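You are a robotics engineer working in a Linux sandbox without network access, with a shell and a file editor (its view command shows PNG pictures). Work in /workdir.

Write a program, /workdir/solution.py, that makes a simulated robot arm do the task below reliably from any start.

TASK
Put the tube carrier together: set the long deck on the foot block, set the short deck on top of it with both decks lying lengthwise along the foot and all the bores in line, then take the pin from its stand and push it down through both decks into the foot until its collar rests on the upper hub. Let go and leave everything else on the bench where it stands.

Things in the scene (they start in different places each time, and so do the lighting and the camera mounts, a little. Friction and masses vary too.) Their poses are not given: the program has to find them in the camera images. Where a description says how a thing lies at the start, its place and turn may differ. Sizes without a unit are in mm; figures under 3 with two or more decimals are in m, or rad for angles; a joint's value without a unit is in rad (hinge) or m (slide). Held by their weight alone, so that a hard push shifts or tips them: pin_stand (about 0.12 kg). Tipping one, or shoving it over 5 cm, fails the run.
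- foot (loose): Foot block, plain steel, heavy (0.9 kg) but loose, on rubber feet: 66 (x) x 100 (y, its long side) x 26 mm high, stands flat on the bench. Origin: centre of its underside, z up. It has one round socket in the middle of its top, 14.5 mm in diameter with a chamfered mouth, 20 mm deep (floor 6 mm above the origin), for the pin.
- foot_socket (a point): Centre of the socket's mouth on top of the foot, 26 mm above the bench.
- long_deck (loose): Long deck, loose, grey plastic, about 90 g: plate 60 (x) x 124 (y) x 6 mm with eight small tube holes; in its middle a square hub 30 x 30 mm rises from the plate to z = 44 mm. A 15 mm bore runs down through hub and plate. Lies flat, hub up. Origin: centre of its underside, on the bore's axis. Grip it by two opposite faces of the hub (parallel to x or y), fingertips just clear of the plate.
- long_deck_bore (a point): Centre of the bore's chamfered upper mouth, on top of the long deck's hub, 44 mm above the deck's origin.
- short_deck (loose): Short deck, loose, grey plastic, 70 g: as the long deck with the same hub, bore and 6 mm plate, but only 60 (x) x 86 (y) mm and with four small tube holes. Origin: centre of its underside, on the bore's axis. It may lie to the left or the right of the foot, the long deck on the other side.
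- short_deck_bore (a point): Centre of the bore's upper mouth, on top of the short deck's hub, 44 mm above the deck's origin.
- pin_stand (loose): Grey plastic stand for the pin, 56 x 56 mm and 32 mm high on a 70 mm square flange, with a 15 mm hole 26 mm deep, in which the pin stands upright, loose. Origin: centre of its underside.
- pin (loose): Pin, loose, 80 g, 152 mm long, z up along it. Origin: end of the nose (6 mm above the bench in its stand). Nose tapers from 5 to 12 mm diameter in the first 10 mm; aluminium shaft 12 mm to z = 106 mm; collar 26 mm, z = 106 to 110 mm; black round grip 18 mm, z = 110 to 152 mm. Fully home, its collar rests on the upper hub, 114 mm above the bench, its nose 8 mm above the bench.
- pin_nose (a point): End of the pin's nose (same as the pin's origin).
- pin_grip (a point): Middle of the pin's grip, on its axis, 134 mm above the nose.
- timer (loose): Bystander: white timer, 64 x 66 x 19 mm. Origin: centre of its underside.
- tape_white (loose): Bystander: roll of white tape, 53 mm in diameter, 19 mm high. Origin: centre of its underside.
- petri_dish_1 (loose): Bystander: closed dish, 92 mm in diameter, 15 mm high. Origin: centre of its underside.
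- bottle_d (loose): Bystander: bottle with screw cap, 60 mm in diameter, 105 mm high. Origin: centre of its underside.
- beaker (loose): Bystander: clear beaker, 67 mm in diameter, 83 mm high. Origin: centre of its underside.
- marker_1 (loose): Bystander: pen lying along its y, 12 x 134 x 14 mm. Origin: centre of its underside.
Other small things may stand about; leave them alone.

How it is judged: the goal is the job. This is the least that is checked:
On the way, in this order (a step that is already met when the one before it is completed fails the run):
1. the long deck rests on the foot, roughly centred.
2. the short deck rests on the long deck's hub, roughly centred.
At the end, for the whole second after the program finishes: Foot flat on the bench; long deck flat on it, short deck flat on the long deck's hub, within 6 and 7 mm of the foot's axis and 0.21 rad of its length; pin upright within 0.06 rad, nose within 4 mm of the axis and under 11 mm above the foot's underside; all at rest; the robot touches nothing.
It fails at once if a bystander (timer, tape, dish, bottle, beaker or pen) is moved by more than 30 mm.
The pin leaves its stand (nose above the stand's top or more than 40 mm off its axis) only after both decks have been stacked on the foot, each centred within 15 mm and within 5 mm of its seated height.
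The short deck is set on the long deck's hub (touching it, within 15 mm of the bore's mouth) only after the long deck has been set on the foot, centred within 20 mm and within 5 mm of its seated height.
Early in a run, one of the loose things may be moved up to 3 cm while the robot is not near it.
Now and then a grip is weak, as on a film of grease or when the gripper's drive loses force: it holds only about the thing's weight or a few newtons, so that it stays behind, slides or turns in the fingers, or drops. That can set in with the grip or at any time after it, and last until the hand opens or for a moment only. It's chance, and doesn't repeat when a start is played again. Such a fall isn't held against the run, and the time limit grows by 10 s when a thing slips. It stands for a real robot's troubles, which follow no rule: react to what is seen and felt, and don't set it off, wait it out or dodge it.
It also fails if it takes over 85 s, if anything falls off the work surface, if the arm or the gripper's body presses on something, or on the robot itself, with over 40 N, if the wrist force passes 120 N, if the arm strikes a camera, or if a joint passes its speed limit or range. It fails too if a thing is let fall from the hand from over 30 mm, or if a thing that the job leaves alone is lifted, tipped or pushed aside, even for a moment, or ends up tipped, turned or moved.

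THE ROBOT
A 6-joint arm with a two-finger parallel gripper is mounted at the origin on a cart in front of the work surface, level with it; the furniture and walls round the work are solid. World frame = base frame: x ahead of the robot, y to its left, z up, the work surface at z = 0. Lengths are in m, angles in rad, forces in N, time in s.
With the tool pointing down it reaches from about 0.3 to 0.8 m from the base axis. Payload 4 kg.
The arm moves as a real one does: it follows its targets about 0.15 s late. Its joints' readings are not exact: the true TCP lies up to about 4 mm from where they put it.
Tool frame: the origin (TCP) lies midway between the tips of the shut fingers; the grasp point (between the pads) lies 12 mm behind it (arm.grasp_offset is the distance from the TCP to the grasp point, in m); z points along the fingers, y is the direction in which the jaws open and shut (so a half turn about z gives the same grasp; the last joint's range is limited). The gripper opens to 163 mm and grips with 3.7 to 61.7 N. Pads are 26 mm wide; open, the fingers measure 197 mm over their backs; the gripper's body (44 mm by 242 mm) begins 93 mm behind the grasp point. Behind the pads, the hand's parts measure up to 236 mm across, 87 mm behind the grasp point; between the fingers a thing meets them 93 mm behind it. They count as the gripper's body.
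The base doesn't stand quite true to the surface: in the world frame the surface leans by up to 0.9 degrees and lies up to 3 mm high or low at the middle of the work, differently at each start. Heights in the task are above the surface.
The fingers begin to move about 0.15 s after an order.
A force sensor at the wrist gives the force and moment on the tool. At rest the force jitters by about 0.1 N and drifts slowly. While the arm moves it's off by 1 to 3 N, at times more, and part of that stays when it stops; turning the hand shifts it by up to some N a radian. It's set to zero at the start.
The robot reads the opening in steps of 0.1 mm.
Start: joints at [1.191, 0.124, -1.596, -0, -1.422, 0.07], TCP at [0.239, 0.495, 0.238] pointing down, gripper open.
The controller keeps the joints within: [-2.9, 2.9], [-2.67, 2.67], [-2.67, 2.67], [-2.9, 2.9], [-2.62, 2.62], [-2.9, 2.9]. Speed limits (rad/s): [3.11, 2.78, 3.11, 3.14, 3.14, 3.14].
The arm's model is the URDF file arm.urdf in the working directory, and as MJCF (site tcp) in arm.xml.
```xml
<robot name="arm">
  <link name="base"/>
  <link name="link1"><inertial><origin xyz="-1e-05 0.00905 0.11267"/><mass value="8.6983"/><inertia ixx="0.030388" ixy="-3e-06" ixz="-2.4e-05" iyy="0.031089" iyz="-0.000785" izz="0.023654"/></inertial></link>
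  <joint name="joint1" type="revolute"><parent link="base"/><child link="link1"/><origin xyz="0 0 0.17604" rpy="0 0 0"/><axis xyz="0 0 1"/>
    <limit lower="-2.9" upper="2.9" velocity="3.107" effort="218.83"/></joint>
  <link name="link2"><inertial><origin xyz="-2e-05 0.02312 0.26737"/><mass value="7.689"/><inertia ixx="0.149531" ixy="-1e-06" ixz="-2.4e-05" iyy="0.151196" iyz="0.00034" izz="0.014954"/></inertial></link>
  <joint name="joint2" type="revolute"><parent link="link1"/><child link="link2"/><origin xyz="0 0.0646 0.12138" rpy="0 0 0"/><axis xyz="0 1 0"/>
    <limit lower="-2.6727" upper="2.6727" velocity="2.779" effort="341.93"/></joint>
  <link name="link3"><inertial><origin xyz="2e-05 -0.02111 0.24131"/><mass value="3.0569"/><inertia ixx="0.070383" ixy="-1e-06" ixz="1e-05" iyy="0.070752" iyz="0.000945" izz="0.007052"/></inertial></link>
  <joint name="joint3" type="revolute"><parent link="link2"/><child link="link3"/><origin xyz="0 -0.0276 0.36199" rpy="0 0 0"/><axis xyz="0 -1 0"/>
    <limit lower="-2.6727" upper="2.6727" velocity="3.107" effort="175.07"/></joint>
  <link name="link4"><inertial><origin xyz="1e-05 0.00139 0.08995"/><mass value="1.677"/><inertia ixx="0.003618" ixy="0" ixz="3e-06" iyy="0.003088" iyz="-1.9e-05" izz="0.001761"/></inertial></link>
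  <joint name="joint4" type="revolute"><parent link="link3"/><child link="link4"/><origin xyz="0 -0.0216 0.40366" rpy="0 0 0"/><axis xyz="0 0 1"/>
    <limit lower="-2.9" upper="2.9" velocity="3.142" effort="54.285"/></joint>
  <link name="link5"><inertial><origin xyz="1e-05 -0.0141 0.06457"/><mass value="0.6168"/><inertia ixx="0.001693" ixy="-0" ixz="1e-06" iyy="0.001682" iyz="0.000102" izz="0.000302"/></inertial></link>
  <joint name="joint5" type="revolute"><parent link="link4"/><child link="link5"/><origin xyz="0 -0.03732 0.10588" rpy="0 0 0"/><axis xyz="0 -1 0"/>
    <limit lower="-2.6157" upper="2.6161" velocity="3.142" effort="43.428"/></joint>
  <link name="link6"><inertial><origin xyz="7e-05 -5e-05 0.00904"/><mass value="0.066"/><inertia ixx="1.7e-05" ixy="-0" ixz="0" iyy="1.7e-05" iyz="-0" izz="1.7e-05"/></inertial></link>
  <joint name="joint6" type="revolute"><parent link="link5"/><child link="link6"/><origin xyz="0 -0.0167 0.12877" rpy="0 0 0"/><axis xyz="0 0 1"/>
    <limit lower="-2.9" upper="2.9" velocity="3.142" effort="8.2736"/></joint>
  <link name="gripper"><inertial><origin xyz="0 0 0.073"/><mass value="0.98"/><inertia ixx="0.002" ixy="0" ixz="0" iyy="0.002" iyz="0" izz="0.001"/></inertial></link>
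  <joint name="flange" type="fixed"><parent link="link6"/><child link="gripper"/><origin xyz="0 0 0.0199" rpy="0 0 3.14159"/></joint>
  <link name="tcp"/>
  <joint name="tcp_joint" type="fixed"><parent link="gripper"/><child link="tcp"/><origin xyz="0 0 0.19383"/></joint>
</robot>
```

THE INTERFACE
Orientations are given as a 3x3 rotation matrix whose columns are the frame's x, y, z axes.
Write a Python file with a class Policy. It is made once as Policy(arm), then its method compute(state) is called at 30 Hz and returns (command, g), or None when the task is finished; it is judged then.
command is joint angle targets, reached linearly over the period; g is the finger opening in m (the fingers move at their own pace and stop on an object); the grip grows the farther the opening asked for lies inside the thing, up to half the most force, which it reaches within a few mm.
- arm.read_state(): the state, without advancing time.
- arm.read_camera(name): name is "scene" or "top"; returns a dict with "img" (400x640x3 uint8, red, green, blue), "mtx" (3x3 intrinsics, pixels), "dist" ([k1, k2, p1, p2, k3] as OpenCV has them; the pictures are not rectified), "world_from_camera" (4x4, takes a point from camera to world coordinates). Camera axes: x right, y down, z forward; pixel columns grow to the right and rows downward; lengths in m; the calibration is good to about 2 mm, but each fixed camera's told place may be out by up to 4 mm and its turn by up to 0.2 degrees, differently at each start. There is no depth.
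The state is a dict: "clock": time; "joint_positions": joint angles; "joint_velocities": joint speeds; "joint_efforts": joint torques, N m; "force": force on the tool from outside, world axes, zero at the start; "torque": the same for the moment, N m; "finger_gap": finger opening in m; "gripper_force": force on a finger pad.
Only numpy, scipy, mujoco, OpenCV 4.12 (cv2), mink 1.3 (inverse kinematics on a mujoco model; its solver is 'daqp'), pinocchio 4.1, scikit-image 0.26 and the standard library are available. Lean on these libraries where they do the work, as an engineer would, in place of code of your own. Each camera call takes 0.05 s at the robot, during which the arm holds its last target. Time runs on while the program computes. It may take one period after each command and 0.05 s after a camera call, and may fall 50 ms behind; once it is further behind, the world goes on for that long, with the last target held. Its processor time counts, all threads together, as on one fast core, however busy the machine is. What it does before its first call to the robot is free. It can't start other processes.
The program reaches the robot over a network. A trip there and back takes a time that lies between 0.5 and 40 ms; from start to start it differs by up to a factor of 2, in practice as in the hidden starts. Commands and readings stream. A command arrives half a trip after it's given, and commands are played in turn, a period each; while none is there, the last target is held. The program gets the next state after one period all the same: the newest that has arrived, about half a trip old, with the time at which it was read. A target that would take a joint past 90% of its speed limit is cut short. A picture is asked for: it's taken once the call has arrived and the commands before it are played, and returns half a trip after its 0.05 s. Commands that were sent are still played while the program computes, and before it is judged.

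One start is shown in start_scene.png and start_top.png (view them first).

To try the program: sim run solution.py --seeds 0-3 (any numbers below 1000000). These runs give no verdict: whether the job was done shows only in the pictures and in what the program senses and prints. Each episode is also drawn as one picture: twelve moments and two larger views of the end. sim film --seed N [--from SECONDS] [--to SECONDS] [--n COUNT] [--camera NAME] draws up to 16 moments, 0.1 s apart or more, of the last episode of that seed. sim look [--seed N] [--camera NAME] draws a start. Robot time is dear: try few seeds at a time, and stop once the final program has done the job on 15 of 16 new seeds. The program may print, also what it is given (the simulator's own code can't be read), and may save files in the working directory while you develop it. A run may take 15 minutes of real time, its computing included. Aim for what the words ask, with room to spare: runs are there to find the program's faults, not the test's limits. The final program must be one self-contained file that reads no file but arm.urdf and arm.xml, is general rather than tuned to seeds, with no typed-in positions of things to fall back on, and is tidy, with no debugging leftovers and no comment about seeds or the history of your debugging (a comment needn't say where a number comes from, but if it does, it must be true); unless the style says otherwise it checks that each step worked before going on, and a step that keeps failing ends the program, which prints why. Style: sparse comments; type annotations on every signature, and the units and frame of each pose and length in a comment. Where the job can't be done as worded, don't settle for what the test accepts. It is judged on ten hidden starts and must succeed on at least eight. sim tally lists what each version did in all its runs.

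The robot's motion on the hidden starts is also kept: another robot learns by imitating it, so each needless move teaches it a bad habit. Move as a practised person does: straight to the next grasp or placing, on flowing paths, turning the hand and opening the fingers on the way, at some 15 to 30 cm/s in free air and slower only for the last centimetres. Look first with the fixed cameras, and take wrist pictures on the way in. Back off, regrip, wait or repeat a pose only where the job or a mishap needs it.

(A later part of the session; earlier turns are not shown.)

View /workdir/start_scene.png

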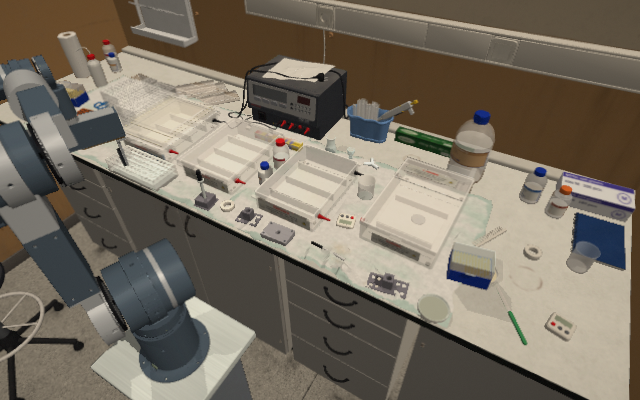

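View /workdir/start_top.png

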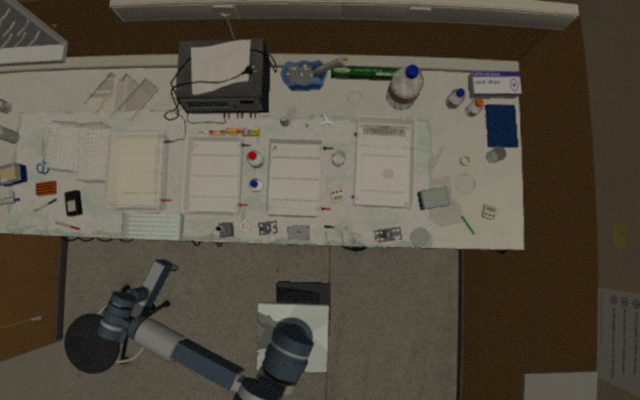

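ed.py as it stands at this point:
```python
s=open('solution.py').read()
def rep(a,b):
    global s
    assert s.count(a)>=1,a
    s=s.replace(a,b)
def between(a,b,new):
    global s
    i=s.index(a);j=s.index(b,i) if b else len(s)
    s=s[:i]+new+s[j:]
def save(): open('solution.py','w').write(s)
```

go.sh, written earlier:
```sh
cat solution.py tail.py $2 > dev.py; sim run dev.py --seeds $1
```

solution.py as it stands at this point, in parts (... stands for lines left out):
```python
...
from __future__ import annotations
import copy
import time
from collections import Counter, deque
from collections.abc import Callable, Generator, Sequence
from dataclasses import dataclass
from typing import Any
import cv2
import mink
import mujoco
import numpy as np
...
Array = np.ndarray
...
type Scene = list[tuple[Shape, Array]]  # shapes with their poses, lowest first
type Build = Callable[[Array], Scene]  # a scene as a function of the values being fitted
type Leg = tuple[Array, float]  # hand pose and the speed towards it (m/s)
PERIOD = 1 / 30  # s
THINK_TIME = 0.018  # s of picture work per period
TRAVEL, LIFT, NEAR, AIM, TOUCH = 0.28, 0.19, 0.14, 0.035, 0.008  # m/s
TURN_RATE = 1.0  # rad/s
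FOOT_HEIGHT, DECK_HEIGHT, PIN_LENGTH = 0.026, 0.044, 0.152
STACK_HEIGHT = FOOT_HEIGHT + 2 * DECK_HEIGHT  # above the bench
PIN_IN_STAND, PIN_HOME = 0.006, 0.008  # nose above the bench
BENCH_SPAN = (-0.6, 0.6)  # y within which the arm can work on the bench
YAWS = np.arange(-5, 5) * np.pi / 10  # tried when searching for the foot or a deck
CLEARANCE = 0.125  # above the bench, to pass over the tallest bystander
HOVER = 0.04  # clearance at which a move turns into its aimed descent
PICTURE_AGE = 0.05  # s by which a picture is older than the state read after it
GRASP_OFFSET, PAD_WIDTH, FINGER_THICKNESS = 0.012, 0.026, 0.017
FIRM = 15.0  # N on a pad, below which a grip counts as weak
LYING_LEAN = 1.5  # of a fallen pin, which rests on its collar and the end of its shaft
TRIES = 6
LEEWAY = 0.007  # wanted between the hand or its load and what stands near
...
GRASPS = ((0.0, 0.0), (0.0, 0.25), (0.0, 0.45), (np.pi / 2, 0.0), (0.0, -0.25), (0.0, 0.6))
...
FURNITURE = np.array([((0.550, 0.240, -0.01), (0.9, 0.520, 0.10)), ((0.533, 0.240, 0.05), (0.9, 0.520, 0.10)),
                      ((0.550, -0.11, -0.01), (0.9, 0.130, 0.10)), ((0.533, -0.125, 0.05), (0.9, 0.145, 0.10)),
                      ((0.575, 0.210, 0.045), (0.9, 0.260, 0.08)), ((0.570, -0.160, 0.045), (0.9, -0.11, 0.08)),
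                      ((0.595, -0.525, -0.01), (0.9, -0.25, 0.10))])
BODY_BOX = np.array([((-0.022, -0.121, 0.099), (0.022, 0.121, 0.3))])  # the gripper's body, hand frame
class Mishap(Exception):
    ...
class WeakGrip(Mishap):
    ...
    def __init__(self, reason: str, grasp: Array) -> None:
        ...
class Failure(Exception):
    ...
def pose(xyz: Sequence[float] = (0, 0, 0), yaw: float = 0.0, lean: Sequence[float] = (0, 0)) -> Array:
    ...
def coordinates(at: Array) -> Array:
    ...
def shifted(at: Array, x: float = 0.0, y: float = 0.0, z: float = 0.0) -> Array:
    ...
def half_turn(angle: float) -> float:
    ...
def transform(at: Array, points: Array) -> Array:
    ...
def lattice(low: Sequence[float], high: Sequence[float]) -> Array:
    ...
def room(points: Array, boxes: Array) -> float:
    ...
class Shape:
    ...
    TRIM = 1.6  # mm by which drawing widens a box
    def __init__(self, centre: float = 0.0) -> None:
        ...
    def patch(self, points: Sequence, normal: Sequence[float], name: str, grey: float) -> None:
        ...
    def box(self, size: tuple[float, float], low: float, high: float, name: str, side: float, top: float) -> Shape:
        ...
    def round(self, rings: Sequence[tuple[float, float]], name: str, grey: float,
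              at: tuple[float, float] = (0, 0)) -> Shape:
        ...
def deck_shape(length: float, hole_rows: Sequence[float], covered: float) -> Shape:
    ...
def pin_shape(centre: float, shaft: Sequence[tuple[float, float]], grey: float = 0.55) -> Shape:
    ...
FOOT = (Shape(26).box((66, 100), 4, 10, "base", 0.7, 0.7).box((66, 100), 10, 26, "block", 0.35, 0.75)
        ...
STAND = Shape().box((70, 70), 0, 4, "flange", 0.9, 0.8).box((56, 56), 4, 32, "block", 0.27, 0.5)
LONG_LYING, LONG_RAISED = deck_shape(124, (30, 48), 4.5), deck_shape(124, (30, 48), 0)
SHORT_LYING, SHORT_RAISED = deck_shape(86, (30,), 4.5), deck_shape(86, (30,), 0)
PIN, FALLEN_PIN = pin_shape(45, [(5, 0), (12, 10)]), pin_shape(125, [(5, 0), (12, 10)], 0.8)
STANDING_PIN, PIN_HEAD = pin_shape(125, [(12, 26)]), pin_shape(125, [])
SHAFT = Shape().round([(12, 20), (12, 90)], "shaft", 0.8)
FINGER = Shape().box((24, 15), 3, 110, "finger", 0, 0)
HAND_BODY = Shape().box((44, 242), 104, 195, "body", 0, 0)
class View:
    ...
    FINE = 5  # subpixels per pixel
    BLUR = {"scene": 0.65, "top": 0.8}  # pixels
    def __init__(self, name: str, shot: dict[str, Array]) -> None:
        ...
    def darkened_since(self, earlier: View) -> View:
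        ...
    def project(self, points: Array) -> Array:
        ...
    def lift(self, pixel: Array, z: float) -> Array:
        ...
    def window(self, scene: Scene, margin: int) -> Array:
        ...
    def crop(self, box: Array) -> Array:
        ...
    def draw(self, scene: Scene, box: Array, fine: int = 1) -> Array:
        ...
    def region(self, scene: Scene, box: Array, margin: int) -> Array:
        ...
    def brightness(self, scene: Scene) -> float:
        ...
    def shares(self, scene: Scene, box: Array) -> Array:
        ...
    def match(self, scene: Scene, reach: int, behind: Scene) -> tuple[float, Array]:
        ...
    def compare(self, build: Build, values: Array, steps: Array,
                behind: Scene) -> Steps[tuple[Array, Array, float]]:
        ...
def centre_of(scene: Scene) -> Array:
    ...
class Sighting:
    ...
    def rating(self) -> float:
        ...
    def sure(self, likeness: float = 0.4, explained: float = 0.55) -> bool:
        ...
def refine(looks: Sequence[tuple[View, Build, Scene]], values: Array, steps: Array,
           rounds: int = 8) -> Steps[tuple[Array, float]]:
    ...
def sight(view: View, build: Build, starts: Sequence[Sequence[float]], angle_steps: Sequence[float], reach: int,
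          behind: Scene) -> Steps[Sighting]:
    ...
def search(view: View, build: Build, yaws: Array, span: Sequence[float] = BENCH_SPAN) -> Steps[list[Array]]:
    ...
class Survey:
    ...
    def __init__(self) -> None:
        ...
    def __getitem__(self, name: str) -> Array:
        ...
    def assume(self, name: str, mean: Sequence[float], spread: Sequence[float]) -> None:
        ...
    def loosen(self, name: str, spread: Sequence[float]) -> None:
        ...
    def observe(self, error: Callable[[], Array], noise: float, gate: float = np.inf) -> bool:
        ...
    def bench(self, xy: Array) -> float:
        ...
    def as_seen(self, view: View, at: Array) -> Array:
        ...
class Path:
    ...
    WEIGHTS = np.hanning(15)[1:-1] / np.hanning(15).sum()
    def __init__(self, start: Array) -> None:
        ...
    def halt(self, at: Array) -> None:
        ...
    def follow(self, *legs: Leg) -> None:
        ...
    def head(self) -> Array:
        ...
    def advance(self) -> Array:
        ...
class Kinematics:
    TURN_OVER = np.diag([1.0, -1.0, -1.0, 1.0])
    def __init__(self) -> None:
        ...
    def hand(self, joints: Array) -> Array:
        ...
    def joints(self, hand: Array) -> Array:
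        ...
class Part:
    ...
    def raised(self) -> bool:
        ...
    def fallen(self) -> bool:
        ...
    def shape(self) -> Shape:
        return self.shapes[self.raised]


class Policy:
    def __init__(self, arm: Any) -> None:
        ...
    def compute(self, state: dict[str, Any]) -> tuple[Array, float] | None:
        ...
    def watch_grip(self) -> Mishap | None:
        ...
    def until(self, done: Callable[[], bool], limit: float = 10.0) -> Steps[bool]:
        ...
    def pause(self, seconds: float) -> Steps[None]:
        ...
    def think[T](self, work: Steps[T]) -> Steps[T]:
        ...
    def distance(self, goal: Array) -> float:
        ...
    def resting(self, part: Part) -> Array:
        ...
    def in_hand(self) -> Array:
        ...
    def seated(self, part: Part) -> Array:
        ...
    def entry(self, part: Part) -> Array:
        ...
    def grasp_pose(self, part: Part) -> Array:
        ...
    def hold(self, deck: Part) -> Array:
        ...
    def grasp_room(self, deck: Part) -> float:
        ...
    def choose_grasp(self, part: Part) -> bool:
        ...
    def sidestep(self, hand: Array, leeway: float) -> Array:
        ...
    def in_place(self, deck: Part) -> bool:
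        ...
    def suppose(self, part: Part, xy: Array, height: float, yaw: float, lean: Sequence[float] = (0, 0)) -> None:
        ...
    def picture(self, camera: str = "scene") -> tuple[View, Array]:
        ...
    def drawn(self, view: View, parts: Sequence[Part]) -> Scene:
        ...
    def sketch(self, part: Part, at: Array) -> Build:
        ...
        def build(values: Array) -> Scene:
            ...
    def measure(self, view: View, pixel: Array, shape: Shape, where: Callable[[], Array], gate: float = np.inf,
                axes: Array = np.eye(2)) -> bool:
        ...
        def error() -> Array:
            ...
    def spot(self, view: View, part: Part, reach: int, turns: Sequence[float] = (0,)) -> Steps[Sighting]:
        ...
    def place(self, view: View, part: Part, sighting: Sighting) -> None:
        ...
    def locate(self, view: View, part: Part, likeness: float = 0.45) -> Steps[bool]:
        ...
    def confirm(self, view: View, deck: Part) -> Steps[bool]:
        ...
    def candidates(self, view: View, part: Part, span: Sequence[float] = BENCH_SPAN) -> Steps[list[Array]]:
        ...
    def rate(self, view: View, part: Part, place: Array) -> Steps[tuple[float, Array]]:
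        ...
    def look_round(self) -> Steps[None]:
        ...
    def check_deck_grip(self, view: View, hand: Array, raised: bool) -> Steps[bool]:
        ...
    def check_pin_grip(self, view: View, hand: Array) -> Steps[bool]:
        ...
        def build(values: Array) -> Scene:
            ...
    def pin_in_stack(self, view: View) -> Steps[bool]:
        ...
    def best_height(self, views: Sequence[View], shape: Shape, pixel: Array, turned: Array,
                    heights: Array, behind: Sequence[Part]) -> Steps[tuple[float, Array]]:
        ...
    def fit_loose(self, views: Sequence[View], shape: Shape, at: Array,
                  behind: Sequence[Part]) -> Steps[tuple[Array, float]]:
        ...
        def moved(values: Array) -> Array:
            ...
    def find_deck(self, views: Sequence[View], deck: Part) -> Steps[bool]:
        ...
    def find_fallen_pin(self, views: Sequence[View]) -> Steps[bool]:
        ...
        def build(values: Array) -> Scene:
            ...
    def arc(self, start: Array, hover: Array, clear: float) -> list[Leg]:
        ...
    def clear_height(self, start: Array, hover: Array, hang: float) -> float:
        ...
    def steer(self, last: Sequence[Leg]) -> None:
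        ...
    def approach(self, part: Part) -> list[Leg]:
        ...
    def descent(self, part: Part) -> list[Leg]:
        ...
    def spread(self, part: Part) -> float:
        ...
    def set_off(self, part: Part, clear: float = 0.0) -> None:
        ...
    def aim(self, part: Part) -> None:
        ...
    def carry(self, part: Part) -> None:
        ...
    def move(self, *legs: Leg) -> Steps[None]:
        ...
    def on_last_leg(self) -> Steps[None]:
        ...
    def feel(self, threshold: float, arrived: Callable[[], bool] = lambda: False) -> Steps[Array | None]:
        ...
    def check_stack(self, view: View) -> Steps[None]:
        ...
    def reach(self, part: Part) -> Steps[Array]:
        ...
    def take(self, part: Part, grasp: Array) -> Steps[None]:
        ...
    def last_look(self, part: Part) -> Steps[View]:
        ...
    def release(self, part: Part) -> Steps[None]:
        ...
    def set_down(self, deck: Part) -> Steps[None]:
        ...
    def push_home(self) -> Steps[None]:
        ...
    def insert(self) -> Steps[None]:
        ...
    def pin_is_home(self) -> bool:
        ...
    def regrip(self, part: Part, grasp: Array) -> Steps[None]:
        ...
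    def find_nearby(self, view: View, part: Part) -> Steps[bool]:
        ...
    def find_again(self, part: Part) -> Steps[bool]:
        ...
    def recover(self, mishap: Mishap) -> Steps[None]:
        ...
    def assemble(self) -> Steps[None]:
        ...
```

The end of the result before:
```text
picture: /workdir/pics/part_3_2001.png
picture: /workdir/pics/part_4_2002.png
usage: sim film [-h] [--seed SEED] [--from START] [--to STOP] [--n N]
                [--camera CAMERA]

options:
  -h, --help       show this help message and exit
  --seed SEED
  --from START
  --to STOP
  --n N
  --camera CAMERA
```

```bash
cd /workdir && python - <<'E'
from ed import *
rep("return self.shapes[self.raised]","return self.shapes[1 if self.raised else 0]")
save()
E
cat >> tail.py <<'E'
    def choose_grasp(self, p):
        r = super().choose_grasp(p)
        if p is not self.pin: print('   GRASP', p.name, self.survey[p.name] * 1000, '%.2f | %.2f %.2f room %.3f' % (p.yaw, p.turn, p.pitch, self.grasp_room(p)))
        return r
    def fit_loose(self, *a):
        r = yield from super().fit_loose(*a); print('   LOOSE', coordinates(r[0]) * 1000, r[1]); return r
E
sh go.sh 2001-2003 | tee out.txt
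```

```text
seed 2001: ran (41.98 s)
  peaks (forces smoothed over 0.04 s; joint_speed as a share of its limit): {'wrist_N': 44.01, 'joint_speed': 0.52}
  printed:
       GRASP long deck [500.86  86.17] -0.14 | 0.00 0.00 room 0.013
    2.21 top LONG_LYING [2.11 4.77 0.59] 0.86 0.78
    2.44 top SHORT_LYING [ 1.02  2.17 -2.5 ] 0.82 0.73
    2.48 scene LONG_LYING [ 0.01 -0.02 -1.41] 0.87 0.81
    2.51 top LONG_LYING [2.11 4.72 0.89] 0.86 0.78
          obs [1.03 0.45] -> [0.04 0.01] True
    2.58 scene SHORT_LYING [ 1.43  1.8  -0.74] 0.85 0.78
    2.61 top SHORT_LYING [-0.91 -1.65 -5.91] 0.82 0.73
          obs [-0.36 -0.2 ] -> [-0.09 -0.01] True
    2.71 scene STANDING_PIN [  1.65   4.9  118.08  -9.88 -21.01] 0.88 0.79
    2.88 top STANDING_PIN [ -0.63   0.99 -91.33   1.88 -13.21] 0.86 0.74
          obs [0.31 0.22] -> [0.04 0.02] True
    2.91 scene FOOT [ 1.77  2.37 -1.64] 0.85 0.81
       GRASP long deck [503.27  89.59] -0.14 | 0.00 0.00 room 0.010
    3.90 scene LONG_LYING [22.3  19.39 -1.54] 0.82 0.85
       GRASP long deck [525.65 109.06] -0.14 | 0.00 0.60 room 0.003
    7.46 scene LONG_LYING [-3.12  2.09] 0.00 0.63
    7.49 scene FOOT [-0.04  0.06 -0.21] 0.85 0.81
    Trying again: the long deck slipped out of the hand
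    8.72 scene LONG_LYING [  0.57   0.02 -13.14] 0.71 0.82
       PLACE long deck [ 50.29 179.89] 0.106
       GRASP long deck [526.21 109.08] -0.15 | 0.00 0.60 room 0.001
    9.48 scene LONG_LYING [ 0.76 -0.16  1.82] 0.53 0.80
       GRASP long deck [526.97 108.92] -0.15 | 0.00 0.60 room 0.000
    Trying again: the fingers missed the long deck
    12.07 scene LONG_LYING [ 0.5   0.06 -9.63] 0.60 0.81
    14.29 scene LONG_RAISED [ -1.9  -11.26  68.32] 0.44 0.50
       LOOSE [ 525.83  108.48    1.26 -136.94  -23.44   45.49] 0.7618650101149771
    15.16 scene LONG_LYING [-0.09  0.49  0.12] 0.75 0.83
    15.26 scene LONG_LYING [   7.9     1.71 1634.87] 0.47 0.22
       PLACE long deck [ 49.82 179.77] 0.120
       GRASP long deck [525.74 108.96] -0.14 | 0.00 0.60 room 0.002
    16.85 scene LONG_LYING [  1.6   -0.01 -23.76] 0.57 0.81
       GRASP long deck [527.34 108.95] -0.16 | 0.00 0.60 room -0.000
    Trying again: the fingers missed the long deck
    19.38 scene LONG_LYING [ 0.02 -0.05  3.79] 0.58 0.80
    21.57 scene LONG_RAISED [ -2.2  -11.91  56.38] 0.45 0.51
       LOOSE [ 526.03  108.72    0.88 -138.65  -23.27   40.27] 0.7629192608912532
    22.43 scene LONG_LYING [-0.56  0.4  -0.77] 0.75 0.82
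    22.53 scene LONG_LYING [   8.83    0.88 1598.47] 0.46 0.21
       PLACE long deck [ 49.55 179.93] 0.118
       GRASP long deck [525.47 109.12] -0.14 | 0.00 0.60 room 0.002
    24.17 scene LONG_LYING [  2.13  -0.08 -25.86] 0.57 0.81
       GRASP long deck [527.6  109.04] -0.17 | 0.00 0.60 room -0.001
    Trying again: the fingers missed the long deck
    26.66 scene LONG_LYING [ 0.14 -0.26 -2.73] 0.58 0.80
    28.90 scene LONG_RAISED [ -1.92 -11.48  56.56] 0.45 0.51
       LOOSE [ 525.96  108.74    0.62 -136.99  -18.48   48.57] 0.7666220731378173
    30.30 scene LONG_LYING [-0.18  0.21 -1.52] 0.75 0.83
    30.40 scene LONG_LYING [   9.57    2.42 1601.21] 0.48 0.22
       PLACE long deck [ 49.87 179.76] 0.119
       GRASP long deck [525.79 108.95] -0.14 | 0.00 0.60 room 0.002
    31.99 scene LONG_LYING [  1.8    0.02 -25.75] 0.57 0.81
       GRASP long deck [527.58 108.97] -0.16 | 0.00 0.60 room -0.001
    Trying again: the fingers missed the long deck
    34.59 scene LONG_LYING [ 0.31 -0.37 -9.22] 0.57 0.80
    36.77 scene LONG_RAISED [ -1.76 -11.2   61.73] 0.45 0.51
       LOOSE [ 526.01  108.61    1.03 -137.09  -21.85   39.66] 0.766482646802408
    37.61 scene LONG_LYING [-0.48  0.4   0.07] 0.75 0.82
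    37.74 scene LONG_LYING [   8.82    2.67 1709.96] 0.47 0.20
       PLACE long deck [ 49.61 179.83] 0.120
       GRASP long deck [525.53 109.02] -0.14 | 0.00 0.60 room 0.002
    39.31 scene LONG_LYING [  2.12  -0.13 -32.5 ] 0.58 0.81
       GRASP long deck [527.65 108.89] -0.17 | 0.00 0.60 room -0.001
    Stopped: the fingers missed the long deck, at the last of 6 tries
    weak at [33.16 40.51]
    END 40.7 bench [-0.65  0.18 -4.49]
    data/r_-0.2312_-0.5901.pkl
seed 2002: ran (59.5 s, 0.05 s of it while the program computed)
  peaks (forces smoothed over 0.04 s; joint_speed as a share of its limit): {'wrist_N': 120.38, 'joint_speed': 0.33}
  printed:
       GRASP long deck [ 504.93 -403.56] -0.24 | 0.00 0.00 room 0.066
    2.24 top LONG_LYING [ 2.6   3.66 -2.08] 0.93 0.88
          obs [0.8  0.58] -> [0.03 0.02] True
    2.31 scene SHORT_LYING [1.14 1.97 1.12] 0.87 0.78
    2.34 top SHORT_LYING [ 0.45 -0.63 -7.31] 0.82 0.70
          obs [-0.14  0.1 ] -> [-0.04  0.03] True
    2.58 scene STANDING_PIN [ -1.47  -0.32  -1.24 -19.24  11.19] 0.81 0.87
    2.64 top STANDING_PIN [-1.25 -2.26 18.04 -1.   13.14] 0.88 0.88
          obs [-1.01 -0.25] -> [-0.23  0.03] True
    2.71 scene FOOT [0.35 0.11 0.1 ] 0.88 0.79
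       GRASP long deck [ 506.24 -402.85] -0.24 | 0.00 0.00 room 0.030
    5.40 scene LONG_LYING [-16.98  12.64  -1.04] 0.93 0.82
    7.03 scene LONG_LYING [0.54 3.12] 0.94 0.85
          obs [0.85 0.54] -> [0.03 0.  ] True
    7.07 scene FOOT [0.23 0.31 8.72] 0.82 0.68
    9.79 scene FOOT [4.03 2.34 7.87] 0.76 0.89
    9.86 scene LONG_RAISED [-0.47  2.17] 0.67 0.78
          obs [0.62 0.15] -> [0.08 0.01] True
          obs [0.7] -> [0.16] True
       GRASP short deck [478.04 128.43] -0.07 | 0.00 0.00 room 0.032
    11.49 scene SHORT_LYING [-0.32 -0.   -0.1 ] 0.85 0.76
    11.72 scene STANDING_PIN [ 0.39  0.73  7.84 12.42 70.82] 0.74 0.81
       GRASP short deck [477.71 128.43] -0.07 | 0.00 0.00 room 0.032
    13.15 scene SHORT_LYING [-0.35  0.91  6.86] 0.86 0.73
    13.28 scene LONG_RAISED [-1.68 -0.39  9.16] 0.82 0.88
    13.45 scene LONG_RAISED [   1.42    3.67 1720.89] 0.36 0.37
       PLACE long deck [-1.93 -0.52] 0.009
    14.57 scene SHORT_LYING [0.12 0.29] 0.83 0.68
          obs [0.04 0.05] -> [0.01 0.02] True
    16.39 scene SHORT_RAISED [1.82 0.09] 0.72 0.87
          obs [-0.29  0.36] -> [-0.13  0.16] True
          obs [-0.07] -> [-0.04] True
    18.12 scene STANDING_PIN [ -1.26  -1.5  -40.77   0.15  80.62] 0.75 0.76
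    20.35 scene STANDING_PIN [ 1.68  2.15 30.61 23.28 64.74] 0.78 0.86
    20.45 scene SHORT_RAISED [-0.01  0.17  6.13] 0.55 0.78
    20.62 scene SHORT_RAISED [   8.68   11.42 1650.21] 0.62 0.77
       PLACE short deck [ 8.91 11.39] 1.650
    Trying again: the short deck isn't in its place
    23.09 scene SHORT_RAISED [0.08 0.14 5.48] 0.56 0.78
       LOOSE [ 483.58   -9.92   32.   -175.52 -196.98    8.9 ] 0.782733517900324
       PLACE short deck [ 0.32 19.72] -0.055
       GRASP short deck [483.58  -9.92] -0.18 | 0.00 0.00 room 0.025
    Trying again: the fingers met something on the way to the short deck
    30.23 scene SHORT_RAISED [ 0.66 -0.51  9.54] 0.57 0.78
       LOOSE [ 483.71   -9.26   28.7  -199.92 -199.38   96.87] 0.7898084891788756
       PLACE short deck [ 0.44 20.39] -0.079
       GRASP short deck [483.71  -9.26] -0.20 | 0.00 0.00 room 0.016
    Trying again: the fingers met something on the way to the short deck
    36.62 scene SHORT_RAISED [ 1.51 -1.49 14.58] 0.57 0.79
       LOOSE [ 483.79   -9.21   27.25 -179.49 -167.39  108.72] 0.7883649466626292
       PLACE short deck [ 0.52 20.43] -0.059
       GRASP short deck [483.79  -9.21] -0.18 | 0.00 0.25 room 0.024
    Trying again: the fingers met something on the way to the short deck
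    42.73 scene SHORT_RAISED [ 2.79 -2.26  3.05] 0.60 0.81
       LOOSE [ 484.76  -11.18   34.45 -192.69  -16.36 -425.7 ] 0.8035076028402356
       PLACE short deck [ 1.49 18.47] -0.072
       GRASP short deck [484.76 -11.18] -0.19 | 0.00 0.00 room 0.032
    Trying again: the fingers met something on the way to the short deck
    49.33 scene SHORT_RAISED [12.26 -1.78 97.93] 0.66 0.81
       LOOSE [  485.94   -52.03    13.37 -1818.03  -125.31  -234.55] 0.6412876128483103
       PLACE short deck [  2.67 -22.39] 1.444
       GRASP short deck [485.94 -52.03] 1.32 | -1.57 0.00 room 0.007
    Trying again: the fingers met something on the way to the short deck
    56.08 scene SHORT_RAISED [ 11.45  -4.37 137.82] 0.65 0.82
       LOOSE [ 483.98  -54.55   14.78 1218.63  109.71  358.9 ] 0.701256560550432
       PLACE short deck [  0.72 -24.9 ] 1.339
       GRASP short deck [483.98 -54.55] 1.22 | -1.57 0.00 room 0.001
    Stopped: the fingers met something on the way to the short deck, at the last of 6 tries
    weak at [27.59 53.53]
    END 59.4 bench [ 1.73 -0.43  0.38]
    data/r_-0.2283_-0.5915.pkl
seed 2003: ran (36.84 s)
  peaks (forces smoothed over 0.04 s; joint_speed as a share of its limit): {'wrist_N': 16.56, 'joint_speed': 0.34}
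  printed:
       GRASP long deck [487.95  75.94] -0.10 | 0.00 0.00 room 0.027
    2.27 scene FOOT [  -8.9   -12.17 1355.26] 0.40 0.25
    2.51 top LONG_LYING [ 1.16  2.98 -3.85] 0.82 0.76
    2.71 top SHORT_LYING [0.64 1.58 2.  ] 0.88 0.83
    2.74 scene LONG_LYING [-0.1  -0.05  0.99] 0.90 0.81
    2.77 top LONG_LYING [ 1.28  3.04 -7.25] 0.82 0.76
          obs [0.66 0.28] -> [0.02 0.01] True
    2.81 scene SHORT_LYING [0.99 1.17 1.3 ] 0.96 0.90
    2.84 top SHORT_LYING [-0.08 -0.87  2.89] 0.89 0.83
          obs [-0.19 -0.02] -> [-0.05  0.01] True
    3.01 scene STANDING_PIN [  0.54  -1.15  25.87  -6.35 -14.86] 0.77 0.80
    3.17 top STANDING_PIN [ -2.61   1.18   5.91   6.06 -11.31] 0.86 0.80
          obs [ 0.2  -0.24] -> [ 0.07 -0.08] True
    3.24 scene FOOT [ 1.24  1.82 -0.83] 0.87 0.86
       GRASP long deck [489.28  78.23] -0.10 | 0.00 0.00 room 0.026
    3.90 scene LONG_LYING [ 0.05 -0.01  0.18] 0.89 0.83
    5.40 scene LONG_LYING [-0.26 -0.04] 0.82 0.67
          obs [ 0.03 -0.05] -> [ 0.01 -0.02] True
    5.43 scene FOOT [-0.04  0.02  0.09] 0.86 0.86
    7.49 scene FOOT [  4.9    0.85 -19.41] 0.84 0.91
    7.56 scene LONG_RAISED [1.69 0.8 ] 0.82 0.74
          obs [-0.05  0.43] -> [-0.05  0.14] True
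          obs [-1.12] -> [-0.42] True
       GRASP short deck [ 544.96 -350.77] 0.04 | 0.00 0.00 room 0.035
    8.96 scene SHORT_LYING [-0.14  0.02  0.76] 0.96 0.90
    9.12 scene STANDING_PIN [  0.22  -0.31 -14.26 -82.87  -1.38] 0.51 0.79
       GRASP short deck [ 544.82 -350.75] 0.04 | 0.00 0.00 room 0.036
    10.95 scene SHORT_LYING [-0.02 -0.05  0.2 ] 0.94 0.88
    10.98 scene LONG_RAISED [-0.56  0.15 -7.6 ] 0.91 0.89
    11.05 scene LONG_RAISED [  -0.86    0.14 1561.33] 0.49 0.47
       PLACE long deck [-0.02  0.48] -0.008
    12.38 scene SHORT_LYING [ 0.22 -0.5 ] 0.94 0.85
          obs [-0.17 -0.01] -> [-0.03  0.  ] True
    14.52 scene SHORT_RAISED [2.15 0.85] 0.85 0.78
          obs [-0.11  0.54] -> [-0.04  0.15] True
          obs [1.26] -> [0.44] True
    16.42 scene STANDING_PIN [  0.13  -0.18 -10.51 -81.73  -2.19] 0.61 0.78
    19.11 scene STANDING_PIN [  0.28  -0.22  -5.66 -87.41 -25.71] 0.77 0.79
    19.18 scene SHORT_RAISED [-1.44 -0.02  1.33] 0.66 0.81
    19.24 scene SHORT_RAISED [  -0.37   -0.18 1657.24] 0.53 0.65
       PLACE short deck [-1.85 -0.07] 0.001
    23.67 scene PIN [ 3.17  0.   56.81] 0.73 0.84
    The pin is stopped 105 mm short
    The pin is stopped 106 mm short
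    The pin is stopped 106 mm short
    The pin is stopped 105 mm short
    35.53 scene PIN_HEAD [-0.42 -2.21] 0.71 0.67
    The carrier is assembled
    weak at None
    END 35.5 bench [ 0.41  1.64 -5.27]
    data/r_-0.2332_-0.5804.pkl
seed 2001 drawn, picture: /workdir/pics/film_60_2001.png
seed 2002 drawn, picture: /workdir/pics/film_60_2002.png
seed 2003 drawn, picture: /workdir/pics/film_60_2003.png
3 run
```

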